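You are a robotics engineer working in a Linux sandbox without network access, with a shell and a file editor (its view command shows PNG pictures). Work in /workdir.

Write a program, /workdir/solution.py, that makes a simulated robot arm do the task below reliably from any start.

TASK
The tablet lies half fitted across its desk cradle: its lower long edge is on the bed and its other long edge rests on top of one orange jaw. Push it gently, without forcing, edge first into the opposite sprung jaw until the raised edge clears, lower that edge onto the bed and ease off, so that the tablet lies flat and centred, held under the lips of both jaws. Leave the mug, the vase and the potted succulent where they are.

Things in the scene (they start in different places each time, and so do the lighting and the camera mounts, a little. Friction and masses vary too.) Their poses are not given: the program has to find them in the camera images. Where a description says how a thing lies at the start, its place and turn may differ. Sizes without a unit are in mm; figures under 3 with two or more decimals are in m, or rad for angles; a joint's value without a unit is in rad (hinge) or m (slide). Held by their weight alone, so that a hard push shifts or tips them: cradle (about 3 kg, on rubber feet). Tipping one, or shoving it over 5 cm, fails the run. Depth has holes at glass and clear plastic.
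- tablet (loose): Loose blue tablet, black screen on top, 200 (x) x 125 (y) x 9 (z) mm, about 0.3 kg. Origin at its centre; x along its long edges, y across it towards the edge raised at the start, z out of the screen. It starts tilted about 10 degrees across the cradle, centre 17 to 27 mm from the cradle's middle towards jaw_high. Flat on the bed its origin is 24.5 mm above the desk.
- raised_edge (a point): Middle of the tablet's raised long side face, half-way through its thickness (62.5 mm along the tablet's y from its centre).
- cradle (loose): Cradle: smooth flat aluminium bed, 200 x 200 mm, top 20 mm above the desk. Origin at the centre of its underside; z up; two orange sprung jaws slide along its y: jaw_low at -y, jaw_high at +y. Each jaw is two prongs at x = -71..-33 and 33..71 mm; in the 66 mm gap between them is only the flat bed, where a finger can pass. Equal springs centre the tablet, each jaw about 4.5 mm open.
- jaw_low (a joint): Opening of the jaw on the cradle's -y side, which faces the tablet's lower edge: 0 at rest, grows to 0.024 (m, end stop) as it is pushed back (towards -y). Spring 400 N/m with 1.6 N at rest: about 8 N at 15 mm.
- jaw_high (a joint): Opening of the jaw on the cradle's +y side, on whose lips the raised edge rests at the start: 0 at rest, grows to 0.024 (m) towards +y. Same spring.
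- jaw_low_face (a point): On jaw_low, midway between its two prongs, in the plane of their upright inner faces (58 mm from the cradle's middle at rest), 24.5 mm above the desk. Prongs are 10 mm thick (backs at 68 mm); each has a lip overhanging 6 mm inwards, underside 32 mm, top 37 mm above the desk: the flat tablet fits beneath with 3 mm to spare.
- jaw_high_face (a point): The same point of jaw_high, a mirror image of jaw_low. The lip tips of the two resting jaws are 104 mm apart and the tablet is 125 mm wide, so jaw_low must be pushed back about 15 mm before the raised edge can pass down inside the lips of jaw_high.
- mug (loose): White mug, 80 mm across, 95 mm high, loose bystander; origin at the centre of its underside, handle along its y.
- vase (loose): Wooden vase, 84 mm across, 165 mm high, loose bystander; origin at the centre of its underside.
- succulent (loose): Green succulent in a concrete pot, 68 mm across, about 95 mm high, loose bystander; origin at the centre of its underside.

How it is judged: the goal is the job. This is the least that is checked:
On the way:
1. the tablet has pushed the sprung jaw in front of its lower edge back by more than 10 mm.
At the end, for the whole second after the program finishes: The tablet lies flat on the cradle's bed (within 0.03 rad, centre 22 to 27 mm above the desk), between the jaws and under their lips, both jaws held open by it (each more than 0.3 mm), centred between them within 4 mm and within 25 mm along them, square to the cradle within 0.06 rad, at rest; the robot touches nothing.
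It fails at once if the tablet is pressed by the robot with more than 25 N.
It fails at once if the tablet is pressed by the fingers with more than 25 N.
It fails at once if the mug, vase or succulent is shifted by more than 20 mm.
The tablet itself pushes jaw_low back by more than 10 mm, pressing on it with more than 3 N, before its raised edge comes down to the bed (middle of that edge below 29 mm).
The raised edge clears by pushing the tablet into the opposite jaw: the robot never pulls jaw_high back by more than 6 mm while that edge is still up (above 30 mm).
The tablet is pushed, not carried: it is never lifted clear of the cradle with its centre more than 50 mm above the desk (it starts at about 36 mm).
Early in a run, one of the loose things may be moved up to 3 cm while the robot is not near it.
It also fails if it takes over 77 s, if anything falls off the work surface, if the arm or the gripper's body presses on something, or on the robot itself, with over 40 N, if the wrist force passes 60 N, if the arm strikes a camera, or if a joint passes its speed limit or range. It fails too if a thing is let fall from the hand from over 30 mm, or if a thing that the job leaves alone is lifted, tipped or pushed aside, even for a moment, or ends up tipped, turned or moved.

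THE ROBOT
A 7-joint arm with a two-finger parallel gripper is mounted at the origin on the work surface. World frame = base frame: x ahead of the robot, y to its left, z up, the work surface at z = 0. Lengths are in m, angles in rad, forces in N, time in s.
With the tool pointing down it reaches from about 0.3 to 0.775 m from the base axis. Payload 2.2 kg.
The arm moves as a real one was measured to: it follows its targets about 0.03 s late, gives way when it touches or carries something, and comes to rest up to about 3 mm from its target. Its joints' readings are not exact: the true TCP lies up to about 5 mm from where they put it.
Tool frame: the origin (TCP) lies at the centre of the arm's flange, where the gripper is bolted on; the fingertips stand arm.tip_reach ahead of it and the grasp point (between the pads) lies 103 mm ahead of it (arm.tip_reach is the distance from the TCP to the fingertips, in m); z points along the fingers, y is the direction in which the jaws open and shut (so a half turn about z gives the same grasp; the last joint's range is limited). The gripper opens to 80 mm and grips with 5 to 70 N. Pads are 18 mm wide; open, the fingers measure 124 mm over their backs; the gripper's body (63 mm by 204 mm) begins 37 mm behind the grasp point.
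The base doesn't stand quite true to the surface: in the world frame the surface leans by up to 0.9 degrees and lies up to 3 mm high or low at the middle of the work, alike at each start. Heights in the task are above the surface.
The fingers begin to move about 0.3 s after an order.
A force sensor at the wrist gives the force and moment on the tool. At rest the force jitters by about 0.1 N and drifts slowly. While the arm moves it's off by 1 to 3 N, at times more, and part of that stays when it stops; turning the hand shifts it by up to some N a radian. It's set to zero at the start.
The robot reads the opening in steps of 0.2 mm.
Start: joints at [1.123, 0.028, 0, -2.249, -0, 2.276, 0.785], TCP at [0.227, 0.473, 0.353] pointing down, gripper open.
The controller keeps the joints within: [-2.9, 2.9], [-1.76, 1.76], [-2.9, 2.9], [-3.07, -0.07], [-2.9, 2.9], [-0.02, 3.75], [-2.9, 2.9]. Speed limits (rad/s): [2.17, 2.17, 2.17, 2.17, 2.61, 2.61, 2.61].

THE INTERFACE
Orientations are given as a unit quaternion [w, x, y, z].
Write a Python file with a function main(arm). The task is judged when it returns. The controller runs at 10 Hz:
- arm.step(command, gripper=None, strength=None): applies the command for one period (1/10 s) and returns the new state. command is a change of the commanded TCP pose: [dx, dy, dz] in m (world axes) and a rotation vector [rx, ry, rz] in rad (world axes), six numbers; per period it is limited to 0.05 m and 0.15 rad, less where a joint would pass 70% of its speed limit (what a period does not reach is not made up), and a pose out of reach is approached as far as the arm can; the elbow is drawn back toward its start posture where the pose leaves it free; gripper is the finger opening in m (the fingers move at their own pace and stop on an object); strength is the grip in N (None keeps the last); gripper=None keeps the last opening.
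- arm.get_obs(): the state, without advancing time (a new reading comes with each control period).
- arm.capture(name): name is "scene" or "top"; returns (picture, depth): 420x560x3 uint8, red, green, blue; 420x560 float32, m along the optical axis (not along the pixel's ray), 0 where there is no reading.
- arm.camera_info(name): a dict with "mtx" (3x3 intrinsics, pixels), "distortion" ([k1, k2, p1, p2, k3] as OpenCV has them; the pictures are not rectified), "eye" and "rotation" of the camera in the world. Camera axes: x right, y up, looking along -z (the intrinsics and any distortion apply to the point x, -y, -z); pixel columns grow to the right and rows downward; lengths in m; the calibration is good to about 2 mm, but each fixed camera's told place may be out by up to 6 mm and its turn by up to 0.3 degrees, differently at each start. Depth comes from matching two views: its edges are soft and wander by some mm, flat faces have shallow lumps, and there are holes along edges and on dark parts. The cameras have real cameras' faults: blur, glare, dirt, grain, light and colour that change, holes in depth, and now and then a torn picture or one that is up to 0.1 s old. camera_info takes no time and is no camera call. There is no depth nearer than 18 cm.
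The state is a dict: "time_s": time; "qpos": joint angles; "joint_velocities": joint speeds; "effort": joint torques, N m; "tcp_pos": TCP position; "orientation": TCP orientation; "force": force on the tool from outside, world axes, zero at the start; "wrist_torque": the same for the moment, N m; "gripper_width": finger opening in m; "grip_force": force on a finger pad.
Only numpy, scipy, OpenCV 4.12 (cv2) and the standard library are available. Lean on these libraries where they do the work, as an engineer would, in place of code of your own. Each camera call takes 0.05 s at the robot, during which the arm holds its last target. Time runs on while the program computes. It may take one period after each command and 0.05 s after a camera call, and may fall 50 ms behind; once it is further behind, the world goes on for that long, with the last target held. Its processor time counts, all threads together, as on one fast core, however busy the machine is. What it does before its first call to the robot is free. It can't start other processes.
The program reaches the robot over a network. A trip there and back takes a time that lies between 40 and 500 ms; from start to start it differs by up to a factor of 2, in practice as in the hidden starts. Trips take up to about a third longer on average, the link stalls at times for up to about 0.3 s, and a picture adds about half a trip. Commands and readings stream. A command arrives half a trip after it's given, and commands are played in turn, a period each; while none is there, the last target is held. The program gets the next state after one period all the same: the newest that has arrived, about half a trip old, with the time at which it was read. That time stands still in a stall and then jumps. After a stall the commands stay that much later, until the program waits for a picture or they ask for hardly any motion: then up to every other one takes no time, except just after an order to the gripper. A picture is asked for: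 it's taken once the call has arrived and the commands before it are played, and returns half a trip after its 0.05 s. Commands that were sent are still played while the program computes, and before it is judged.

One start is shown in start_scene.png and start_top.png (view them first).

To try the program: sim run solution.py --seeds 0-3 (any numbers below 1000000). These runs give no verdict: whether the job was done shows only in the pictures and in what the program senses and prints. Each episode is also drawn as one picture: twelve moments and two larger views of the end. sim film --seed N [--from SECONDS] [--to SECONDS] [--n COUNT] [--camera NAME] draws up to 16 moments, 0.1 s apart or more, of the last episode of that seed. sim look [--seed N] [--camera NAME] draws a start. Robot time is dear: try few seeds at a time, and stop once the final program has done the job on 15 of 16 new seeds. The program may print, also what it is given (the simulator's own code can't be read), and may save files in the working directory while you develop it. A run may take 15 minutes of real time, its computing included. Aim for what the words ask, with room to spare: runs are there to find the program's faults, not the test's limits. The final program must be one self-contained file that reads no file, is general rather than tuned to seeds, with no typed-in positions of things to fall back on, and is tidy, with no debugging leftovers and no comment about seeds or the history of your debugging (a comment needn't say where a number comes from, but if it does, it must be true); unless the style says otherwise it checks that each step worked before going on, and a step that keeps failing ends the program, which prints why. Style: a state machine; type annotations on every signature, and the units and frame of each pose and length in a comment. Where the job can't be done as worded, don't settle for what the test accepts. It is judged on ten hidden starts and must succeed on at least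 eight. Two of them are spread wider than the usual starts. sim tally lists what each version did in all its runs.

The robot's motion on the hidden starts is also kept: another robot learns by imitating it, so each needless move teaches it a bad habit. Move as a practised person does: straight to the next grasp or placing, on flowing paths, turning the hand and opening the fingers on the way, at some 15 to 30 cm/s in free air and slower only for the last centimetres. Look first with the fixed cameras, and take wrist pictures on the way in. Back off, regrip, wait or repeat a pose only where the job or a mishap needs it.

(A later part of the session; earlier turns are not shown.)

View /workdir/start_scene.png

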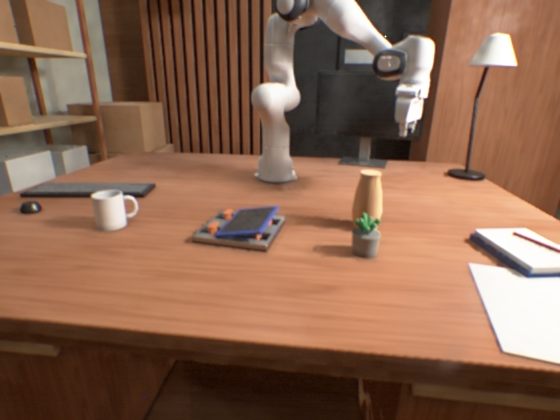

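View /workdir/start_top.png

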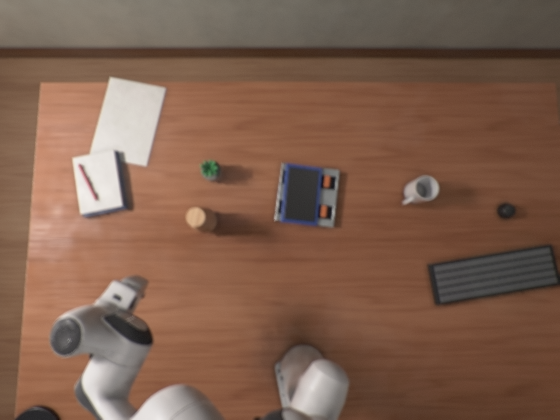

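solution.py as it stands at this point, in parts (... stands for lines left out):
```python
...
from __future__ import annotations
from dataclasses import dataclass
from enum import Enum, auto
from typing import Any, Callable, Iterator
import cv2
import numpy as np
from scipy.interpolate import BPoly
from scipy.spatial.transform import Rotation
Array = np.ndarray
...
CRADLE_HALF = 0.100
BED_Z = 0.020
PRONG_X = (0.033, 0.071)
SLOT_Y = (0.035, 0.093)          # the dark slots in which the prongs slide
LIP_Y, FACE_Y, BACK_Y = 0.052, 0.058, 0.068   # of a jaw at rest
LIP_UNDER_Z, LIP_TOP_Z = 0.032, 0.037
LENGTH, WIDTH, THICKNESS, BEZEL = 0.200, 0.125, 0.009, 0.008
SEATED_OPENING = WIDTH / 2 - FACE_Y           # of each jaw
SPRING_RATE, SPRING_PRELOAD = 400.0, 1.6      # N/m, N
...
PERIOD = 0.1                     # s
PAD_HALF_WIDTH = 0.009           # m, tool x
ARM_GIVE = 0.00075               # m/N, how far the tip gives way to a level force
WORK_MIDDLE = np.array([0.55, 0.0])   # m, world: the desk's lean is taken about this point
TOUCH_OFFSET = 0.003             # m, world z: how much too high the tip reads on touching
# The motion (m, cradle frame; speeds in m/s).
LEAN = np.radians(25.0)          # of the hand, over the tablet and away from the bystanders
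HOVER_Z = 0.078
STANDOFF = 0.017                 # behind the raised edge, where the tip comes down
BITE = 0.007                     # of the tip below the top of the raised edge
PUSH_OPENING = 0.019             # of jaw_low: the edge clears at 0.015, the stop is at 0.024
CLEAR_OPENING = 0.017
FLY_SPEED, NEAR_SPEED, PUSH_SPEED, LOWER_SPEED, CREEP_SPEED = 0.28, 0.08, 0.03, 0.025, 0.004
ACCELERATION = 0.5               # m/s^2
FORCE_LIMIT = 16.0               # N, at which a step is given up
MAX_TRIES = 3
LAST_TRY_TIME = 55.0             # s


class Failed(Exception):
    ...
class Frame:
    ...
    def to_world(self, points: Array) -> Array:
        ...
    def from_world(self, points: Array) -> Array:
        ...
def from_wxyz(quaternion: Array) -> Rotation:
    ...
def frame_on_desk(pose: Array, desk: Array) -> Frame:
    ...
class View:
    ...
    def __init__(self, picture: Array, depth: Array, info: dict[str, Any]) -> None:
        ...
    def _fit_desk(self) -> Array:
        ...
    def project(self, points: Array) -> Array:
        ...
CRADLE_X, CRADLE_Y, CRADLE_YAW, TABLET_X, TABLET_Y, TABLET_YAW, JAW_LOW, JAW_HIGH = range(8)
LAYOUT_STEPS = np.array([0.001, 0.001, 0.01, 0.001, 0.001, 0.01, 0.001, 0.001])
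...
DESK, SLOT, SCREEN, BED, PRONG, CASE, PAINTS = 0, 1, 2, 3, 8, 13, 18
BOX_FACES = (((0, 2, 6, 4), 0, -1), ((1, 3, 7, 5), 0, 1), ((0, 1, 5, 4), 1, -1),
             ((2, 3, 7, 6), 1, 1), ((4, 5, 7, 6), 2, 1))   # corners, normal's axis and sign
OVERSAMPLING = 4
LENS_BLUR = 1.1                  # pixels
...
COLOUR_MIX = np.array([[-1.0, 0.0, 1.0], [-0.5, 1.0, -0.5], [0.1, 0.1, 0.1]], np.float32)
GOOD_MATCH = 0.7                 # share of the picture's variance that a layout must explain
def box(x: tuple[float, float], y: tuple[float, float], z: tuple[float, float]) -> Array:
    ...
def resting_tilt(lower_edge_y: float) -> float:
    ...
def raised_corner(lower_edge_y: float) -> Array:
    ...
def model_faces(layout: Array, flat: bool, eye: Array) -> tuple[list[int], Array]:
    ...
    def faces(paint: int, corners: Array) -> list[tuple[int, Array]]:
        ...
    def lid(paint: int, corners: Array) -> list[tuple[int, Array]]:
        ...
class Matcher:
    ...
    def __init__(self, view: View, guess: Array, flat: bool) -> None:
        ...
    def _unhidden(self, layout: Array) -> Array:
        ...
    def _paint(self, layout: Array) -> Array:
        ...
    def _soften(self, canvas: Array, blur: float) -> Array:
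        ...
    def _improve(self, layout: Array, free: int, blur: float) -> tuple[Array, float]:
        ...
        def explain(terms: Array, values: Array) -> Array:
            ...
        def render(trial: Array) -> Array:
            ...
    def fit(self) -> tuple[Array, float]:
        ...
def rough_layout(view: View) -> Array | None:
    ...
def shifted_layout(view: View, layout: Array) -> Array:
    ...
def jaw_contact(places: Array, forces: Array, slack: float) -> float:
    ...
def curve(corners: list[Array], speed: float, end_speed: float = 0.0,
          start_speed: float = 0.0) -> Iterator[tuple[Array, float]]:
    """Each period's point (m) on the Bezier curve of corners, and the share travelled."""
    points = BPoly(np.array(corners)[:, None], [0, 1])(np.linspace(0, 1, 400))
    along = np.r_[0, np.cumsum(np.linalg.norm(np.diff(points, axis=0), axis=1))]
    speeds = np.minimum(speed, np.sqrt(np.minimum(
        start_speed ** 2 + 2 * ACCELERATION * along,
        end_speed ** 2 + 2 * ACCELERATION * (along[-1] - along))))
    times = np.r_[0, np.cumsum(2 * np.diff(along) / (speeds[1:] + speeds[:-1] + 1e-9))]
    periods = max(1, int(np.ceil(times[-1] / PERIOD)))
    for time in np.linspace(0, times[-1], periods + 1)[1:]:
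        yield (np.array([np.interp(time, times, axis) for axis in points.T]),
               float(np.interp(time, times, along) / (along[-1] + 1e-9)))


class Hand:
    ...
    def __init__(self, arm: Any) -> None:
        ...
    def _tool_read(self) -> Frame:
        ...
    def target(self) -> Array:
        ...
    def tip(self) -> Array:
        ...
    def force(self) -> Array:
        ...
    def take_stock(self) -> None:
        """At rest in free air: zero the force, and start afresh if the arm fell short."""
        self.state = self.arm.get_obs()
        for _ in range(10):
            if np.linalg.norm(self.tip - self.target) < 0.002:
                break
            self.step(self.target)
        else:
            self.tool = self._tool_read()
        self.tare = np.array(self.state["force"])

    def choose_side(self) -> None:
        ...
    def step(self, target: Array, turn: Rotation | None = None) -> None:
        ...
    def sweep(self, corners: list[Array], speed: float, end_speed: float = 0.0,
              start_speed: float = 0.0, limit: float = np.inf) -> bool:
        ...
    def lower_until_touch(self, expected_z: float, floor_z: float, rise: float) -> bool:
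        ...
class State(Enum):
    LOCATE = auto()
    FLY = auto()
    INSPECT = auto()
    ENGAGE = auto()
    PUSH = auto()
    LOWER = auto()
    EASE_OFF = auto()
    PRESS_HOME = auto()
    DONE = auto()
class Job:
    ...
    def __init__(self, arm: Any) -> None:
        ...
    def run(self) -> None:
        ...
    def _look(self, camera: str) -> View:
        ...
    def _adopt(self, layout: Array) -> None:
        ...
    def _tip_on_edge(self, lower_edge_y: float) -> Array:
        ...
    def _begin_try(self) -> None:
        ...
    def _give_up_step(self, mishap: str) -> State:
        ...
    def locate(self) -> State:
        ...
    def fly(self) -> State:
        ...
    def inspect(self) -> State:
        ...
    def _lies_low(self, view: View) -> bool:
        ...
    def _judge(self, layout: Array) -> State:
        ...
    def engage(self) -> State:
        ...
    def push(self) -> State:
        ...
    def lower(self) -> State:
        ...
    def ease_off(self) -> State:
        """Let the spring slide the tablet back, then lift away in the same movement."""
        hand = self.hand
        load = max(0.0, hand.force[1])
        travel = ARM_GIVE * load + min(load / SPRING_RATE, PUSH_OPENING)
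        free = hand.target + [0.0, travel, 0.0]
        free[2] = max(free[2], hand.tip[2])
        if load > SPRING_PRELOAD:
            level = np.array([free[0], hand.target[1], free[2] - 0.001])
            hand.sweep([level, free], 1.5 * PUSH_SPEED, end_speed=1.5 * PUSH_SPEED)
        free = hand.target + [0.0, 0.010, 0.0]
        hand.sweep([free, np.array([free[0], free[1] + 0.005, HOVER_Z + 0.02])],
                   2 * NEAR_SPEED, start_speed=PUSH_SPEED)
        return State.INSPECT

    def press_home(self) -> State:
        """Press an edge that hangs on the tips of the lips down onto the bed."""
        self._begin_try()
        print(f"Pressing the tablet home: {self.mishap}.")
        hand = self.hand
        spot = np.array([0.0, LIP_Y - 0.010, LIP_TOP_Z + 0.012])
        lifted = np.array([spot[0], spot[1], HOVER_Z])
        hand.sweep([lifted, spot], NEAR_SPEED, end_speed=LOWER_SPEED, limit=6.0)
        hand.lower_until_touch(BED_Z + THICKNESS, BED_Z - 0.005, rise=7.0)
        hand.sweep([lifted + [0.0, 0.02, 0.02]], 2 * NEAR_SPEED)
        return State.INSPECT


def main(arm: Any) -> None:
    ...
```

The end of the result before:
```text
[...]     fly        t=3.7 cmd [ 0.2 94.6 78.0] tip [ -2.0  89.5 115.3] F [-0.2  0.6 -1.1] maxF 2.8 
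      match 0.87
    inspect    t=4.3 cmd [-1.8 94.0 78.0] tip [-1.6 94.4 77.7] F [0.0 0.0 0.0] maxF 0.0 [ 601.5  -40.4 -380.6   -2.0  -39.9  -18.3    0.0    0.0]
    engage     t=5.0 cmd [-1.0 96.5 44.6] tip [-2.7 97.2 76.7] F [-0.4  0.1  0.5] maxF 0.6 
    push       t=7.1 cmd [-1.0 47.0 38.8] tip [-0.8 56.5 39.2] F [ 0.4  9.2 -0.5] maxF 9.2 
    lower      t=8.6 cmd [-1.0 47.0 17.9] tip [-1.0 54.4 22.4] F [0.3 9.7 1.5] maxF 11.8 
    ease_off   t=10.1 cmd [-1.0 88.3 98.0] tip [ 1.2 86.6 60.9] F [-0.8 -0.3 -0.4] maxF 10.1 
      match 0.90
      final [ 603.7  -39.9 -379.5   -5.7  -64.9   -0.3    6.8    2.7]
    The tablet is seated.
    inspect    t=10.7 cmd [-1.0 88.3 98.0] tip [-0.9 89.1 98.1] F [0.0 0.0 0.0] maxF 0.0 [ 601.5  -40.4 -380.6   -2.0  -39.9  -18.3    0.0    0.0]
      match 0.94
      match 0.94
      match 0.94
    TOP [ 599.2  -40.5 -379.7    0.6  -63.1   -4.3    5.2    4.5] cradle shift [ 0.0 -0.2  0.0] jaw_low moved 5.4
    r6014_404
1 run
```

```bash
cd /workdir; python3 - <<'E'
import pickle,numpy as np
np.set_printoptions(precision=2,suppress=True,linewidth=170,floatmode='fixed')
for n in ('r4336_1482','r4985_265'):
  D=pickle.load(open(f'data/e{n}.pkl','rb'))
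  for k,(tag,x,tp,f,o) in enumerate(D['log']):
    if tag in('fly','inspect') or k%8==0: print(tag,'%.1f'%o['time_s'],np.round(tp*1e3),o['qpos'],o['joint_velocities'])
E
```

```text
fly 0.0 [-289.00  246.00  235.00] [ 1.12  0.03  0.00 -2.25  0.00  2.28  0.79] [ 0.00  0.00 -0.00  0.00 -0.00 -0.00 -0.00]
fly 0.5 [-289.00  246.00  235.00] [ 1.12  0.03  0.00 -2.25  0.00  2.28  0.79] [ 0.00 -0.00 -0.00  0.00 -0.00 -0.00 -0.00]
fly 0.6 [-289.00  246.00  235.00] [ 1.12  0.03  0.00 -2.25  0.00  2.28  0.79] [ 0.00  0.00  0.00 -0.00  0.00 -0.00 -0.00]
fly 0.7 [-289.00  246.00  235.00] [ 1.12  0.03  0.00 -2.25  0.00  2.28  0.79] [-0.01 -0.00 -0.00 -0.00  0.00  0.01  0.00]
fly 0.8 [-286.00  245.00  235.00] [ 1.12  0.03 -0.00 -2.25  0.00  2.28  0.78] [-0.05 -0.05 -0.05 -0.09  0.00  0.11 -0.15]
fly 0.9 [-278.00  242.00  234.00] [ 1.11  0.02 -0.01 -2.27  0.00  2.30  0.76] [-0.12 -0.17 -0.10 -0.24 -0.00  0.20 -0.27]
fly 1.0 [-264.00  234.00  235.00] [ 1.10 -0.01 -0.02 -2.30  0.00  2.32  0.73] [-0.17 -0.26 -0.15 -0.35  0.01  0.29 -0.40]
fly 1.1 [-251.00  225.00  235.00] [ 1.08 -0.03 -0.04 -2.33  0.00  2.35  0.69] [-0.17 -0.24 -0.15 -0.33  0.05  0.28 -0.43]
fly 1.2 [-233.00  215.00  235.00] [ 1.06 -0.06 -0.06 -2.37  0.01  2.39  0.63] [-0.23 -0.28 -0.25 -0.42  0.09  0.43 -0.65]
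fly 1.3 [-209.00  201.00  235.00] [ 1.03 -0.09 -0.09 -2.42  0.02  2.43  0.56] [-0.32 -0.32 -0.32 -0.46  0.16  0.46 -0.86]
fly 1.4 [-183.00  185.00  235.00] [ 1.00 -0.12 -0.12 -2.46  0.04  2.48  0.47] [-0.28 -0.27 -0.33 -0.39  0.23  0.42 -0.90]
fly 1.5 [-161.00  170.00  235.00] [ 0.98 -0.14 -0.15 -2.50  0.07  2.52  0.38] [-0.22 -0.18 -0.34 -0.30  0.29  0.38 -0.92]
fly 1.6 [-138.00  157.00  234.00] [ 0.96 -0.15 -0.19 -2.52  0.10  2.55  0.28] [-0.22 -0.10 -0.39 -0.22  0.38  0.35 -1.03]
fly 1.7 [-115.00  142.00  232.00] [ 0.94 -0.16 -0.23 -2.54  0.14  2.58  0.18] [-0.18 -0.04 -0.38 -0.14  0.44  0.26 -1.04]
fly 1.8 [-93.00 130.00 231.00] [ 0.92 -0.16 -0.27 -2.55  0.19  2.61  0.07] [-0.12  0.00 -0.44 -0.09  0.61  0.26 -1.20]
fly 1.9 [-71.00 115.00 228.00] [ 0.91 -0.16 -0.32 -2.56  0.26  2.64 -0.06] [-0.11  0.09 -0.49 -0.03  0.78  0.21 -1.39]
fly 2.0 [-50.00 101.00 223.00] [ 0.90 -0.14 -0.36 -2.56  0.34  2.65 -0.20] [-0.05  0.27 -0.48  0.04  1.02  0.21 -1.55]
fly 2.1 [-27.00  88.00 210.00] [ 0.90 -0.10 -0.41 -2.55  0.48  2.68 -0.38] [ 0.02  0.54 -0.39  0.16  1.45  0.19 -1.77]
fly 2.2 [-14.00  82.00 193.00] [ 0.91 -0.04 -0.44 -2.53  0.63  2.69 -0.55] [ 0.17  0.72 -0.27  0.21  1.76  0.18 -1.82]
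fly 2.3 [ -8.00  82.00 168.00] [ 0.93  0.04 -0.46 -2.50  0.83  2.71 -0.74] [ 0.13  0.77  0.03  0.24  1.85  0.15 -1.67]
fly 2.4 [ -8.00  86.00 144.00] [ 0.93  0.12 -0.44 -2.48  1.00  2.72 -0.89] [-0.07  0.77  0.23  0.28  1.55  0.11 -1.32]
fly 2.5 [ -7.00  88.00 122.00] [ 0.91  0.19 -0.41 -2.45  1.12  2.73 -0.99] [-0.31  0.62  0.44  0.27  0.86  0.09 -0.71]
inspect 3.2 [-5.00 94.00 87.00] [ 0.80  0.29 -0.28 -2.40  1.27  2.76 -1.13] [-0.00  0.00  0.00 -0.00 -0.00  0.00  0.00]
inspect 3.2 [-5.00 94.00 87.00] [ 0.80  0.29 -0.28 -2.40  1.27  2.76 -1.13] [-0.00  0.00  0.00  0.00 -0.00 -0.00 -0.00]
inspect 3.4 [-5.00 94.00 87.00] [ 0.80  0.29 -0.28 -2.40  1.27  2.76 -1.13] [-0.00 -0.00 -0.00  0.00  0.00  0.00  0.00]
inspect 3.5 [-5.00 94.00 87.00] [ 0.80  0.29 -0.28 -2.40  1.27  2.76 -1.13] [-0.10  0.00  0.12  0.00  0.00  0.04  0.00]
inspect 3.6 [-5.00 95.00 87.00] [ 0.78  0.29 -0.26 -2.40  1.27  2.76 -1.13] [-0.17 -0.00  0.17  0.00 -0.01  0.05  0.00]
inspect 3.7 [-5.00 95.00 87.00] [ 0.77  0.29 -0.24 -2.40  1.27  2.77 -1.13] [-0.17 -0.01  0.16 -0.00 -0.05  0.03 -0.00]
inspect 3.8 [-5.00 95.00 87.00] [ 0.75  0.29 -0.23 -2.40  1.26  2.77 -1.13] [-0.16 -0.01  0.15 -0.00 -0.04  0.03  0.00]
inspect 3.9 [-5.00 95.00 87.00] [ 0.74  0.29 -0.22 -2.40  1.26  2.77 -1.13] [-0.09 -0.00  0.09  0.00 -0.02  0.02  0.01]
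inspect 3.9 [-5.00 95.00 87.00] [ 0.73  0.29 -0.21 -2.40  1.26  2.78 -1.13] [-0.12 -0.00  0.13 -0.00 -0.03  0.03  0.02]
inspect 4.0 [-5.00 95.00 87.00] [ 0.71  0.29 -0.19 -2.40  1.25  2.78 -1.12] [-0.15 -0.01  0.14 -0.00 -0.04  0.04  0.02]
engage 4.2 [-7.00 95.00 87.00] [ 0.70  0.29 -0.18 -2.40  1.25  2.78 -1.12] [-0.14 -0.01  0.13 -0.01 -0.04  0.03  0.02]
push 5.0 [-4.00 98.00 55.00] [ 0.58  0.38 -0.05 -2.35  1.34  2.82 -1.23] [-0.18  0.18  0.19  0.09  0.31  0.07 -0.35]
push 5.8 [-3.00 76.00 43.00] [ 0.48  0.39  0.02 -2.36  1.40  2.84 -1.34] [-0.10 -0.01  0.06 -0.04  0.04  0.01 -0.10]
push 6.5 [-4.00 57.00 39.00] [ 0.41  0.38  0.06 -2.40  1.43  2.84 -1.41] [-0.07 -0.02  0.03 -0.04  0.03 -0.01 -0.08]
lower 7.4 [-4.00 48.00 37.00] [ 0.36  0.38  0.09 -2.41  1.45  2.84 -1.45] [-0.05  0.10  0.05  0.06  0.09  0.02 -0.11]
lower 8.2 [-4.00 48.00 23.00] [ 0.34  0.42  0.12 -2.38  1.50  2.85 -1.51] [-0.02  0.01  0.02  0.01  0.01  0.01 -0.01]
ease_off 8.9 [-4.00 48.00 22.00] [ 0.33  0.43  0.13 -2.38  1.51  2.86 -1.52] [-0.01  0.00  0.01  0.00  0.00  0.00 -0.00]
ease_off 9.8 [-3.00 71.00 25.00] [ 0.35  0.44  0.15 -2.35  1.45  2.89 -1.43] [ 0.07 -0.05  0.00  0.02 -0.24  0.03  0.31]
away 11.1 [ -3.00  83.00 101.00] [ 0.39  0.23  0.11 -2.44  1.13  2.83 -1.06] [-0.00 -0.12 -0.01 -0.03 -0.23 -0.04  0.23]
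away 11.9 [-45.00 127.00 247.00] [ 0.45 -0.13  0.10 -2.50  0.66  2.63 -0.48] [ 0.34 -0.02  0.33  0.02 -0.22  0.18  0.82]
fly 0.0 [-413.00  313.00  237.00] [ 1.12  0.03  0.00 -2.25  0.00  2.28  0.79] [ 0.00  0.00  0.00 -0.00  0.00  0.00  0.00]
fly 0.6 [-413.00  313.00  237.00] [ 1.12  0.03  0.00 -2.25  0.00  2.28  0.79] [-0.00  0.00 -0.00 -0.00 -0.00  0.00  0.00]
fly 0.7 [-413.00  313.00  237.00] [ 1.12  0.03  0.00 -2.25  0.00  2.28  0.79] [ 0.00  0.00  0.00  0.00 -0.00 -0.00 -0.00]
fly 0.8 [-413.00  313.00  237.00] [ 1.12  0.03  0.00 -2.25  0.00  2.28  0.79] [-0.00  0.00  0.00 -0.00  0.00  0.00  0.00]
fly 0.9 [-412.00  313.00  237.00] [ 1.12  0.03 -0.00 -2.25  0.00  2.28  0.79] [-0.02 -0.00 -0.02 -0.01  0.00  0.02 -0.01]
fly 1.0 [-407.00  311.00  236.00] [ 1.12  0.02 -0.01 -2.26  0.00  2.28  0.77] [-0.07 -0.10 -0.06 -0.15  0.00  0.11 -0.14]
fly 1.1 [-397.00  306.00  236.00] [ 1.11  0.01 -0.01 -2.28  0.00  2.30  0.75] [-0.14 -0.21 -0.11 -0.28  0.00  0.19 -0.26]
fly 1.2 [-387.00  300.00  237.00] [ 1.09 -0.01 -0.03 -2.31  0.00  2.32  0.73] [-0.18 -0.26 -0.15 -0.35  0.00  0.24 -0.35]
fly 1.3 [-366.00  288.00  237.00] [ 1.07 -0.05 -0.05 -2.35  0.00  2.35  0.68] [-0.22 -0.30 -0.21 -0.41  0.01  0.31 -0.47]
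fly 1.4 [-344.00  276.00  237.00] [ 1.05 -0.08 -0.07 -2.39  0.00  2.38  0.63] [-0.27 -0.33 -0.27 -0.45  0.06  0.36 -0.61]
fly 1.5 [-326.00  266.00  237.00] [ 1.03 -0.10 -0.09 -2.43  0.01  2.41  0.58] [-0.30 -0.32 -0.30 -0.43  0.08  0.36 -0.69]
fly 1.6 [-295.00  248.00  237.00] [ 0.99 -0.14 -0.13 -2.48  0.02  2.45  0.49] [-0.28 -0.25 -0.31 -0.35  0.11  0.32 -0.72]
fly 1.7 [-270.00  233.00  237.00] [ 0.96 -0.16 -0.17 -2.51  0.03  2.49  0.41] [-0.26 -0.19 -0.33 -0.27  0.15  0.29 -0.76]
fly 1.8 [-247.00  220.00  236.00] [ 0.94 -0.18 -0.20 -2.53  0.05  2.51  0.33] [-0.27 -0.13 -0.35 -0.21  0.20  0.27 -0.83]
fly 1.9 [-223.00  206.00  236.00] [ 0.91 -0.19 -0.24 -2.55  0.08  2.54  0.25] [-0.25 -0.09 -0.38 -0.14  0.27  0.23 -0.89]
fly 2.0 [-199.00  192.00  235.00] [ 0.89 -0.19 -0.28 -2.56  0.11  2.56  0.15] [-0.22 -0.03 -0.39 -0.08  0.33  0.20 -0.94]
fly 2.1 [-176.00  178.00  235.00] [ 0.87 -0.19 -0.32 -2.56  0.14  2.58  0.06] [-0.20  0.00 -0.41 -0.02  0.41  0.15 -1.00]
fly 2.2 [-157.00  166.00  235.00] [ 0.85 -0.19 -0.35 -2.56  0.18  2.59 -0.03] [-0.18  0.04 -0.42  0.02  0.49  0.12 -1.06]
fly 2.3 [-130.00  150.00  233.00] [ 0.83 -0.18 -0.40 -2.56  0.25  2.60 -0.16] [-0.15  0.19 -0.43  0.14  0.61  0.07 -1.13]
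fly 2.4 [-110.00  139.00  230.00] [ 0.82 -0.16 -0.44 -2.54  0.30  2.60 -0.25] [-0.14  0.28 -0.41  0.22  0.71  0.01 -1.19]
fly 2.5 [-84.00 125.00 227.00] [ 0.80 -0.13 -0.48 -2.51  0.39  2.60 -0.39] [-0.15  0.36 -0.38  0.28  0.84 -0.01 -1.27]
fly 2.6 [-60.00 111.00 220.00] [ 0.79 -0.08 -0.52 -2.48  0.49  2.59 -0.53] [-0.20  0.49 -0.31  0.35  1.00 -0.14 -1.36]
fly 2.7 [-39.00 100.00 212.00] [ 0.76 -0.03 -0.54 -2.44  0.59  2.58 -0.66] [-0.28  0.65 -0.18  0.42  1.17 -0.18 -1.45]
fly 2.8 [-20.00  90.00 196.00] [ 0.73  0.05 -0.55 -2.40  0.71  2.56 -0.80] [-0.31  0.78  0.01  0.38  1.32 -0.14 -1.43]
fly 2.9 [ -8.00  86.00 173.00] [ 0.69  0.13 -0.53 -2.37  0.86  2.55 -0.95] [-0.45  0.90  0.35  0.32  1.47 -0.02 -1.41]
fly 3.0 [ -3.00  87.00 144.00] [ 0.65  0.22 -0.49 -2.34  0.97  2.55 -1.06] [-0.39  0.81  0.50  0.26  0.91  0.14 -0.77]
fly 3.1 [ -2.00  90.00 121.00] [ 0.62  0.28 -0.44 -2.31  1.04  2.57 -1.11] [-0.31  0.57  0.49  0.20  0.66  0.23 -0.51]
engage 4.3 [ -2.00 101.00  75.00] [ 0.46  0.39 -0.25 -2.27  1.17  2.64 -1.23] [-0.18  0.09  0.26  0.04  0.05  0.11  0.00]
push 5.1 [-2.00 88.00 45.00] [ 0.30  0.45 -0.10 -2.26  1.21  2.71 -1.31] [-0.18 -0.03  0.13 -0.05 -0.05  0.03 -0.03]
push 5.9 [-2.00 66.00 41.00] [ 0.17  0.44 -0.00 -2.29  1.19  2.73 -1.35] [-0.13 -0.01  0.10 -0.02 -0.02  0.03 -0.03]
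lower 6.7 [-2.00 50.00 40.00] [ 0.07  0.43  0.07 -2.31  1.16  2.74 -1.38] [-0.10 -0.01  0.09 -0.01 -0.04  0.02  0.00]
lower 7.5 [-2.00 49.00 28.00] [-0.00  0.47  0.14 -2.30  1.16  2.78 -1.39] [-0.09  0.07  0.09  0.03  0.02  0.06 -0.05]
ease_off 8.3 [-2.00 49.00 22.00] [-0.06  0.49  0.20 -2.29  1.15  2.80 -1.40] [-0.06  0.01  0.06 -0.01 -0.02  0.03 -0.00]
ease_off 9.2 [-3.00 65.00 23.00] [-0.07  0.50  0.25 -2.28  1.11  2.84 -1.34] [ 0.01  0.04  0.06  0.05 -0.07  0.04  0.11]
touch 10.6 [-2.00 83.00 98.00] [-0.03  0.31  0.22 -2.34  0.92  2.74 -1.08] [ 0.00  0.00 -0.00 -0.00 -0.00  0.00 -0.00]
touch 11.4 [-1.00 85.00 39.00] [-0.08  0.47  0.28 -2.28  1.00  2.84 -1.20] [-0.09  0.26  0.11  0.11  0.09  0.15 -0.16]
touch 12.2 [-0.00 86.00 26.00] [-0.12  0.52  0.33 -2.26  1.00  2.88 -1.23] [-0.05  0.03  0.05 -0.00 -0.03  0.03  0.00]
touch 13.0 [-0.00 86.00 23.00] [-0.16  0.53  0.36 -2.26  0.98  2.89 -1.22] [-0.04  0.02  0.04  0.00 -0.03  0.02  0.02]
touch 13.8 [-0.00 86.00 20.00] [-0.19  0.55  0.40 -2.26  0.95  2.91 -1.20] [-0.04  0.02  0.04  0.00 -0.04  0.02  0.02]
```

```bash
cd /workdir; cat > kin.py <<'E'
import numpy as np, solution as S
from scipy.spatial.transform import Rotation as Rot
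DH=[(0,.333,0),(0,0,-1),(0,.316,1),(.0825,0,1),(-.0825,.384,-1),(0,0,1),(.088,.107,1)]
Q0=np.array([1.123,.028,0,-2.249,0,2.276,.785]); VL=np.array([2.17]*4+[2.61]*3)
LO=np.array([-2.9,-1.76,-2.9,-3.07,-2.9,-.02,-2.9]);HI=np.array([2.9,1.76,2.9,-.07,2.9,3.75,2.9])
def fk(q):
    T=np.eye(4); Z=[];P=[]
    for (a,d,al),t in zip(DH,q):
        ca,sa=np.cos(al*np.pi/2),np.sin(al*np.pi/2); c,s=np.cos(t),np.sin(t)
        T=T@np.array([[c,-s,0,a],[s*ca,c*ca,-sa,-sa*d],[s*sa,c*sa,ca,ca*d],[0,0,0,1]]); Z.append(T[:3,2]);P.append(T[:3,3])
    Z=np.array(Z);P=np.array(P)
    return T[:3,3],Rot.from_matrix(T[:3,:3])*Rot.from_euler('z',-np.pi/4),np.vstack([np.cross(Z,T[:3,3]-P).T,Z.T])
class Arm:
    tip_reach=.1122
    def __init__(s): s.q=Q0.copy(); s.peak=0; s.margin=9; s.n=0; s.hist=[]
    def get_obs(s):
        p,r,_=fk(s.q); return dict(tcp_pos=p,orientation=np.roll(r.as_quat(),1),force=np.zeros(3),time_s=0)
    def step(s,c,**k):
        p,r,J=fk(s.q); P=p+c[:3]; R=Rot.from_rotvec(c[3:])*r; q=s.q+(np.eye(7)-np.linalg.pinv(J)@J)@(Q0-s.q)*.05
        for i in range(4):
            p,r,J=fk(q); q=q+np.linalg.pinv(J)@np.r_[P-p,(R*r.inv()).as_rotvec()]
        s.peak=max(s.peak,np.max(abs(q-s.q)*10/VL)); s.q=q; s.margin=min(s.margin,np.min(np.minimum(q-LO,HI-q))); s.n+=1; s.hist.append(q)
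        return s.get_obs()
def trial(x,y,yaw):
    a=Arm(); j=S.Job(a); j._adopt(np.array([x,y,yaw,0,-.04,0,0,0])); j.fly(); n=a.n; qf=a.q.copy(); j.engage(); h=j.hand
    h.sweep([np.array([0,.045,.039])],.03); h.sweep([np.array([0,.045,.02])],.015); h.sweep([np.array([0,.07,.02])],.04); h.sweep([np.array([0,.085,.098])],.16)
    return a.peak,a.margin,n,qf,a.q
if __name__=='__main__':
    np.set_printoptions(precision=2,suppress=True)
    print(trial(.431,.149,-.293)); print(trial(.4987,.026,-.368))
    for lean in (25,18):
        S.LEAN=np.radians(lean); print('lean',lean)
        for x in (.38,.44,.55,.74):
            for y in (-.2,0,.2):
                print(x,y,'  '.join('%.2f/%.2f/%d'%trial(x,y,w)[:3] for w in (-.7,-.4,0,.4,.7)))
E
OPENBLAS_NUM_THREADS=1 python3 kin.py
```

```text
(np.float64(0.8487371408294004), np.float64(0.5311680251004356), 22, array([ 0.81,  0.33, -0.3 , -2.37,  1.31,  2.74, -1.16]), array([ 0.67,  0.26, -0.18, -2.42,  1.18,  2.77, -1.08]))
(np.float64(0.6099719622800062), np.float64(0.5103905764331813), 27, array([ 0.61,  0.41, -0.42, -2.26,  1.19,  2.58, -1.23]), array([ 0.3 ,  0.32, -0.12, -2.31,  1.  ,  2.66, -1.12]))
lean 25
0.38 -0.2 0.87/0.17/33  0.75/0.17/32  0.64/0.17/31  0.57/0.18/31  0.51/0.18/32
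0.38 0 1.61/0.26/26  1.20/0.26/26  0.98/0.26/25  0.80/0.26/25  0.67/0.26/25
0.38 0.2 1.33/0.49/21  1.13/0.49/20  0.95/0.48/19  0.90/0.46/19  0.87/0.45/19
0.44 -0.2 1.17/0.26/33  0.97/0.26/33  0.86/0.26/32  0.75/0.26/32  0.71/0.27/32
0.44 0 1.49/0.39/27  1.23/0.39/27  0.98/0.38/26  0.80/0.38/26  0.74/0.38/26
0.44 0.2 0.83/0.37/22  0.77/0.62/21  0.72/0.62/21  0.77/0.60/20  0.79/0.59/20
0.55 -0.2 0.54/0.42/35  0.55/0.42/34  0.63/0.41/34  0.76/0.41/33  0.79/0.41/33
0.55 0 0.43/0.56/30  0.45/0.56/29  0.49/0.55/28  0.55/0.55/27  0.59/0.54/27
0.55 0.2 0.34/0.59/25  0.38/0.74/25  0.48/0.74/24  0.59/0.73/23  0.69/0.72/22
0.74 -0.2 0.55/0.60/39  0.55/0.60/38  0.58/0.58/37  0.62/0.48/37  0.84/0.31/37
0.74 0 0.42/0.69/35  0.43/0.71/34  0.47/0.72/33  0.50/0.69/32  0.52/0.65/32
0.74 0.2 0.48/0.50/31  0.48/0.56/31  0.52/0.60/29  0.56/0.59/29  0.60/0.53/28
lean 18
0.38 -0.2 1.39/0.21/33  0.96/0.21/32  0.71/0.19/31  0.56/0.18/31  0.50/0.18/32
0.38 0 1.71/0.31/26  1.81/0.30/26  2.29/0.29/25  0.97/0.25/25  0.66/0.21/25
0.38 0.2 0.74/0.42/21  0.81/0.51/20  0.77/0.51/19  0.78/0.47/19  0.80/0.43/19
0.44 -0.2 1.86/0.30/33  1.99/0.30/33  1.17/0.29/32  0.84/0.27/32  0.71/0.27/32
0.44 0 0.95/0.43/27  0.88/0.43/27  0.77/0.41/26  0.68/0.39/26  0.66/0.38/26
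0.44 0.2 0.47/0.54/22  0.51/0.62/21  0.59/0.65/21  0.69/0.62/20  0.74/0.60/20
0.55 -0.2 0.42/0.45/35  0.47/0.45/34  0.55/0.43/34  0.68/0.42/33  0.77/0.41/33
0.55 0 0.34/0.60/30  0.39/0.59/29  0.47/0.58/28  0.53/0.56/28  0.59/0.55/27
0.55 0.2 0.29/0.76/25  0.31/0.77/25  0.42/0.77/24  0.54/0.75/23  0.61/0.74/23
0.74 -0.2 0.58/0.56/39  0.55/0.62/38  0.54/0.62/37  0.54/0.61/37  0.53/0.60/37
0.74 0 0.45/0.65/35  0.45/0.71/34  0.45/0.74/33  0.46/0.73/32  0.48/0.72/32
0.74 0.2 0.97/0.33/31  0.54/0.49/31  0.53/0.60/30  0.52/0.63/29  0.53/0.62/28
```

```bash
cd /workdir; cat > k2.py <<'E'
from kin import *
import sys
from multiprocessing import Pool
def tr(a):
    (x,y,yaw),(lean,v1,v2,zs,ts,pitch)=a
    arm=Arm(); j=S.Job(arm); j._adopt(np.array([x,y,yaw,0,-.04,0,0,0])); h=j.hand
    hover=np.array([0,.093,.078]); above=np.array([0,.073,h.target[2]])
    pts=S.BPoly(np.array([h.target,above,above,hover])[:,None],[0,1])(np.linspace(0,1,300))
    al=np.r_[0,np.cumsum(np.linalg.norm(np.diff(pts,axis=0),axis=1))]; rem=al[-1]-al
    sp=np.minimum(np.interp(rem,[zs,zs+.15],[v2,v1]),np.sqrt(np.minimum(al,rem)))
    t=np.r_[0,np.cumsum(2*np.diff(al)/(sp[1:]+sp[:-1]))]; n=int(np.ceil(t[-1]*10))
    st=h.tool.rotation; rv=(h.cradle.rotation*Rot.from_euler('x',np.radians(lean))*Rot.from_matrix([[0,1,0],[1,0,0],[0,0,-1]])*st.inv()).as_rotvec()
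    for u in np.linspace(0,t[-1],n+1)[1:]:
        h.step(np.array([np.interp(u,t,c) for c in pts.T]),Rot.from_rotvec(rv*min(1,np.interp(u,t,al)/al[-1]/ts))*st)
    return arm.peak,n
r=np.random.default_rng(0); C=np.c_[r.uniform(.41,.72,80),r.uniform(-.17,.17,80),r.uniform(-.5,.5,80)]
with Pool(4) as P:
  for cfg in [(25,.28,.28,.15,.85,0),(25,.28,.15,.15,.85,0),(25,.28,.15,.15,1,0),(25,.28,.15,.2,1,0),(25,.28,.15,.15,.6,0),(20,.28,.15,.15,1,0),(15,.28,.15,.15,1,0),(15,.28,.28,.15,1,0),(30,.28,.15,.15,1,0)]:
    R=np.array(P.map(tr,[(c,cfg) for c in C])); print(cfg,'frac>.7 %.2f'%(R[:,0]>.7).mean(),'p50 %.2f max %.2f'%(np.median(R[:,0]),R[:,0].max()),R[:,1].mean())
E
OPENBLAS_NUM_THREADS=1 python3 k2.py
```

```text
(25, 0.28, 0.28, 0.15, 0.85, 0) frac>.7 0.23 p50 0.52 max 1.68 28.35
(25, 0.28, 0.15, 0.15, 0.85, 0) frac>.7 0.06 p50 0.45 max 1.42 33.55
(25, 0.28, 0.15, 0.15, 1, 0) frac>.7 0.06 p50 0.42 max 2.56 33.55
(25, 0.28, 0.15, 0.2, 1, 0) frac>.7 0.06 p50 0.41 max 2.68 35.075
(25, 0.28, 0.15, 0.15, 0.6, 0) frac>.7 0.17 p50 0.53 max 1.14 33.55
(20, 0.28, 0.15, 0.15, 1, 0) frac>.7 0.04 p50 0.40 max 1.47 33.55
(15, 0.28, 0.15, 0.15, 1, 0) frac>.7 0.03 p50 0.37 max 0.79 33.55
(15, 0.28, 0.28, 0.15, 1, 0) frac>.7 0.07 p50 0.43 max 1.29 28.35
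(30, 0.28, 0.15, 0.15, 1, 0) frac>.7 0.06 p50 0.44 max 1.31 33.55
```

```bash
cd /workdir; python3 - <<'E'
s=open('solution.py').read()
def rep(a,b):
    global s
    assert a in s,a
    s=s.replace(a,b)
rep('''FLY_SPEED, NEAR_SPEED, PUSH_SPEED, LOWER_SPEED, CREEP_SPEED = 0.28, 0.08, 0.03, 0.025, 0.004
''','''FLY_SPEED, ARRIVE_SPEED, NEAR_SPEED = 0.28, 0.16, 0.08
PUSH_SPEED, LOWER_SPEED, CREEP_SPEED = 0.03, 0.025, 0.004
''')
rep('''    speeds = np.minimum(speed, np.sqrt(np.minimum(
        start_speed ** 2 + 2 * ACCELERATION * along,
        end_speed ** 2 + 2 * ACCELERATION * (along[-1] - along))))
''','''    left = along[-1] - along
    # Low over the desk the leaning wrist has to spin fast, so the arrival is slower.
    cruise = np.minimum(speed, np.interp(left, [0.15, 0.30], [ARRIVE_SPEED, FLY_SPEED]))
    speeds = np.minimum(cruise, np.sqrt(np.minimum(start_speed ** 2 + 2 * ACCELERATION * along,
                                                   end_speed ** 2 + 2 * ACCELERATION * left)))
''')
rep("2 * NEAR_SPEED","ARRIVE_SPEED")
rep('''        for _ in range(10):
            if np.linalg.norm(self.tip - self.target) < 0.002:
                break
            self.step(self.target)
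        else:
            self.tool = self._tool_read()
''','''        for _ in range(8):
            arrived = np.linalg.norm(self.tip - self.target) < 0.002
            if arrived or np.abs(self.state["joint_velocities"]).max() < 0.03:
                break
            self.step(self.target)
        if not arrived:
            self.tool = self._tool_read()
''')
open('solution.py','w').write(s)
E
cat > k3.py <<'E'
from kin import *
from multiprocessing import Pool
class Cap(Arm):
    def get_obs(s): return dict(super().get_obs(),joint_velocities=np.zeros(7))
    def step(s,c,**k):
        q=s.q.copy(); super().step(c); d=s.q-q; s.q=q+d*min(1,.7/np.max(abs(d)*10/VL+1e-9)); return s.get_obs()
def tr(c):
    a=Cap(); j=S.Job(a); j._adopt(np.array([*c,0,-.04,0,0,0])); j.fly(); h=j.hand; e1=h.tip-h.target; r1=(h._tool_read().rotation*h.tool.rotation.inv()).magnitude(); h.take_stock(); j.engage()
    h.sweep([np.array([0,.045,.039])],.03); h.sweep([np.array([0,.045,.02])],.025)
    return np.r_[c,e1*1e3,r1,(h.tip-h.target)*1e3,a.margin]
r=np.random.default_rng(0); C=np.c_[r.uniform(.36,.74,240),r.uniform(-.22,.22,240),r.uniform(-.7,.7,240)]
np.set_printoptions(precision=2,suppress=True,linewidth=150)
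with Pool(4) as P: R=np.array(P.map(tr,C))
print(R[(abs(R[:,3:6]).max(1)>2)|(abs(R[:,7:10]).max(1)>.5)],R[:,-1].min())
E
OPENBLAS_NUM_THREADS=1 python3 k3.py
```

```text
[[ 0.37 -0.01 -0.2   0.01 -0.02  0.67  0.    0.01 -0.02  0.67  0.23]
 [ 0.43 -0.03 -0.16 -0.98  0.11 15.47  0.   -0.    0.    0.    0.33]
 [ 0.37  0.13 -0.59 -1.73 -0.76 13.62  0.02 -0.   -0.   -0.    0.36]
 [ 0.45 -0.09  0.16 -0.03  0.17  1.89  0.   -0.03  0.17  1.89  0.33]
 [ 0.39  0.03  0.3  -0.51 -0.33 13.04  0.01 -0.    0.   -0.    0.31]
 [ 0.38 -0.03 -0.34 -0.   -0.02  0.52  0.   -0.   -0.02  0.52  0.25]
 [ 0.42  0.04 -0.42 -0.77 -0.13  2.82  0.   -0.    0.    0.    0.37]
 [ 0.37  0.01 -0.4  -0.07 -0.08  4.2   0.   -0.    0.    0.    0.23]
 [ 0.38 -0.05 -0.58 -0.08 -0.03  1.78  0.   -0.08 -0.03  1.78  0.22]
 [ 0.37  0.09 -0.06 -1.51 -1.29 20.68  0.01  0.    0.    0.    0.28]
 [ 0.47 -0.17 -0.44 -3.75  2.76  3.75  0.    0.    0.    0.    0.32]
 [ 0.36  0.15 -0.32 -0.67 -0.2   6.26  0.01 -0.   -0.    0.    0.36]
 [ 0.39  0.08 -0.66 -2.3  -1.59 13.44  0.02 -0.   -0.   -0.    0.36]
 [ 0.46 -0.1   0.41  0.08  1.69  4.95  0.    0.   -0.   -0.    0.35]
 [ 0.43  0.03 -0.46 -0.35 -0.01  1.11  0.   -0.35 -0.01  1.11  0.4 ]
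 [ 0.45 -0.12 -0.6  -7.26  2.63 13.04  0.   -0.    0.    0.    0.33]
 [ 0.42  0.02 -0.19 -0.27 -0.06  0.96  0.   -0.27 -0.06  0.96  0.37]
 [ 0.43 -0.04  0.65  0.81 -1.21 13.64  0.   -0.   -0.    0.    0.34]
 [ 0.39  0.04 -0.66 -4.3  -1.56 36.01  0.01  0.    0.    0.    0.32]
 [ 0.38  0.08 -0.07 -0.8  -0.92  3.91  0.01  0.    0.    0.    0.33]
 [ 0.39  0.03  0.21 -0.68 -0.55 16.16  0.01 -0.   -0.   -0.    0.31]
 [ 0.39  0.06 -0.14 -8.32 -9.28  6.94  0.06  0.    0.    0.    0.32]] 0.17295305583819331
```

```bash
cd /workdir; sed -i 's/self.tip - self.target) < 0.002/self.tip - self.target) < 0.0015/' solution.py
t(){ (cat solution.py wrap.py; echo "TOUCH=False
$2") > dev.py; sim run dev.py --seeds $1 | grep -v 'run$'; }
t 13 "TOUCH_OFFSET=-0.005
def INJECT(j): pass"
t 14 "TOUCH_OFFSET=0.010
def INJECT(j): pass"
t 12 "def INJECT(j):
    f=j.locate
    def g():
        r=f(); j._adopt(j.layout+[.015,-.026,.05,0,0,0,0,0]); return r
    j.locate=g"
```

```text
seed 13: ran (17.04 s, 0.58 s of it while the program computed)
  peaks (forces smoothed over 0.04 s; joint_speed as a share of its limit): {'wrist_N': 16.48, 'joint_speed': 0.36}
  printed:
      match 0.92
    locate     t=0.0 cmd [-490.3  219.6  244.5] tip [-490.3  219.6  244.5] F [0.0 0.0 0.0] maxF 0.0 [ 657.3  146.6 -217.3   -7.9  -36.7  -25.2    0.0    0.0]
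    fly        t=3.9 cmd [-4.0 96.1 78.0] tip [ -6.3  89.4 131.2] F [-0.3 -0.2 -0.7] maxF 2.3 
      match 0.90
    inspect    t=4.6 cmd [-1.1 98.7 78.0] tip [-0.9 98.8 78.0] F [0.0 0.0 0.0] maxF 0.0 [ 654.1  144.7 -215.2  -11.8  -36.7  -31.0    0.0    0.0]
    engage     t=5.4 cmd [-5.0 99.5 45.4] tip [ -2.9 101.6  76.6] F [ 0.5 -0.6  1.0] maxF 1.2 
    push       t=7.7 cmd [-5.0 46.7 38.8] tip [-4.9 55.7 39.5] F [1.1 9.5 0.1] maxF 9.6 
    lower      t=9.0 cmd [-5.0 46.7 18.7] tip [-5.4 53.8 27.0] F [0.0 8.2 7.4] maxF 11.2 
    ease_off   t=10.5 cmd [-5.0 86.9 98.0] tip [-4.5 80.5 36.3] F [ 0.1 -0.2 -0.9] maxF 13.8 
      match 0.89
      final [ 650.4  140.6 -210.7  -16.1  -66.5    6.4    5.6    9.9]
    inspect    t=11.3 cmd [-5.0 86.9 98.0] tip [-4.7 87.5 98.0] F [0.0 0.0 0.0] maxF 0.0 [ 654.1  144.7 -215.2  -11.8  -36.7  -31.0    0.0    0.0]
    Pressing the tablet home: the edge is caught on the tips of the lips.
    press_home t=14.5 cmd [-0.0 62.0 98.0] tip [-0.2 42.7 36.6] F [-2.1 -2.5  3.0] maxF 16.7 
      match 0.90
      final [ 649.6  141.0 -216.7  -12.3  -61.0    4.2    1.7    7.6]
    The tablet is seated.
    inspect    t=15.4 cmd [-0.0 62.0 98.0] tip [ 0.6 62.6 98.0] F [0.0 0.0 0.0] maxF 0.0 [ 654.1  144.7 -215.2  -11.8  -36.7  -31.0    0.0    0.0]
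    r6541_1447
seed 13 drawn, picture: /workdir/pics/film_16_13.png
seed 14: ran (23.93 s, 0.68 s of it while the program computed)
  peaks (forces smoothed over 0.04 s; joint_speed as a share of its limit): {'wrist_N': 5.01, 'joint_speed': 0.46}
  printed:
      match 0.93
    locate     t=0.0 cmd [-176.8  736.6  229.5] tip [-176.8  736.6  229.5] F [0.0 0.0 0.0] maxF 0.0 [ 631.6 -173.1  331.1    1.8  -36.7    1.9    0.0    0.0]
    fly        t=4.3 cmd [ 0.9 96.1 78.0] tip [  0.5  92.4 110.8] F [ 0.0 -0.2 -0.1] maxF 1.8 
      match 0.89
    inspect    t=4.8 cmd [ 0.3 98.3 78.0] tip [ 0.6 98.0 77.5] F [0.0 0.0 0.0] maxF 0.0 [ 633.0 -175.0  331.6   -0.9  -35.9    3.8    0.0    0.0]
    engage     t=5.5 cmd [ -0.5 100.3  45.6] tip [  0.3 105.0  70.4] F [-0.1 -0.0  0.2] maxF 1.3 
    Backing off: the fingers passed over the edge.
    push       t=8.3 cmd [-0.5 19.3 38.8] tip [-0.5 30.8 39.0] F [0.0 0.0 0.6] maxF 1.4 
    ease_off   t=9.0 cmd [-0.5 34.3 98.0] tip [ 2.2 30.5 66.2] F [ 0.9 -0.2  0.2] maxF 1.3 
      match 0.94
    inspect    t=9.5 cmd [-1.2 36.3 98.0] tip [-0.1 36.3 97.6] F [0.0 0.0 0.0] maxF 0.0 [ 634.1 -176.8  327.3   -4.6  -55.2    1.1    0.0    0.0]
    engage     t=10.9 cmd [-2.3 83.4 38.5] tip [-2.6 86.5 60.2] F [0.8 0.6 0.6] maxF 1.2 
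    push       t=11.0 cmd [-2.3 80.4 38.5] tip [-2.7 87.4 54.2] F [0.6 0.4 0.1] maxF 1.2 
    lower      t=14.7 cmd [-2.3 80.4  9.2] tip [-2.4 81.2 12.4] F [0.0 0.3 2.1] maxF 2.2 
    ease_off   t=15.6 cmd [-2.3 95.4 98.0] tip [-0.6 92.8 69.5] F [ 0.6 -0.8  0.2] maxF 4.6 
      match 0.89
    inspect    t=16.1 cmd [-4.7 95.3 98.0] tip [-4.5 95.5 98.0] F [0.0 0.0 0.0] maxF 0.0 [ 635.6 -176.2  318.2   -5.0  -55.5    7.0    0.0    0.0]
    engage     t=17.1 cmd [-2.5 83.1 38.4] tip [-3.1 89.5 62.4] F [-0.6 -0.5  0.9] maxF 1.2 
    push       t=17.2 cmd [-2.5 80.1 38.4] tip [-3.2 89.2 55.9] F [-0.2 -0.4 -0.2] maxF 1.2 
    lower      t=20.8 cmd [-2.5 80.1  9.1] tip [-2.6 80.9 12.6] F [-0.6 -0.1  1.9] maxF 2.0 
    ease_off   t=21.7 cmd [-2.5 95.1 98.0] tip [-0.6 90.6 52.7] F [ 1.2 -0.1  0.4] maxF 4.9 
      match 0.91
    inspect    t=22.3 cmd [-2.3 95.4 98.0] tip [-2.1 95.5 98.0] F [0.0 0.0 0.0] maxF 0.0 [ 635.8 -176.4  322.2   -5.4  -55.5    5.8    0.0    0.0]
    FAILED the fingers passed over the edge, after 3 tries
    r6358_1763
seed 14 drawn, picture: /workdir/pics/film_17_14.png
seed 12: ran (11.83 s, 0.36 s of it while the program computed)
  peaks (forces smoothed over 0.04 s; joint_speed as a share of its limit): {'wrist_N': 11.06, 'joint_speed': 0.44}
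  printed:
      match 0.92
    locate     t=0.0 cmd [-297.1  281.4  234.9] tip [-297.1  281.4  234.9] F [0.0 0.0 0.0] maxF 0.0 [ 446.2  122.7 -243.2   -3.9  -40.1  -13.4    0.0    0.0]
    fly        t=3.1 cmd [-2.0 93.0 78.0] tip [ -3.0  88.9 107.9] F [-0.2 -0.2  0.7] maxF 3.0 
      match 0.91
    inspect    t=3.6 cmd [11.3 72.6 78.0] tip [12.3 73.1 78.3] F [0.0 0.0 0.0] maxF 0.0 [ 435.6  146.9 -284.1   -9.2  -43.3  -23.1    0.0    0.0]
    engage     t=4.6 cmd [-4.6 93.4 43.8] tip [-5.3 97.3 59.8] F [-0.5 -0.2 -0.1] maxF 1.0 
    push       t=6.6 cmd [-4.6 42.0 38.8] tip [-4.1 49.9 40.0] F [ 0.0  8.7 -0.6] maxF 9.0 
    lower      t=8.4 cmd [-4.6 42.0 16.7] tip [-4.4 49.5 21.3] F [1.4 9.5 1.4] maxF 11.0 
    ease_off   t=9.9 cmd [-4.6 83.2 98.0] tip [-3.2 83.6 79.2] F [-0.1 -0.4  0.7] maxF 9.8 
      match 0.94
      final [ 435.9  146.2 -285.3   -9.5  -64.7    1.1    5.8    3.3]
    The tablet is seated.
    inspect    t=10.3 cmd [-4.6 83.2 98.0] tip [-4.3 83.7 98.4] F [0.0 0.0 0.0] maxF 0.0 [ 435.6  146.9 -284.1   -9.2  -43.3  -23.1    0.0    0.0]
    r4355_1468
seed 12 drawn, picture: /workdir/pics/film_18_12.png
```

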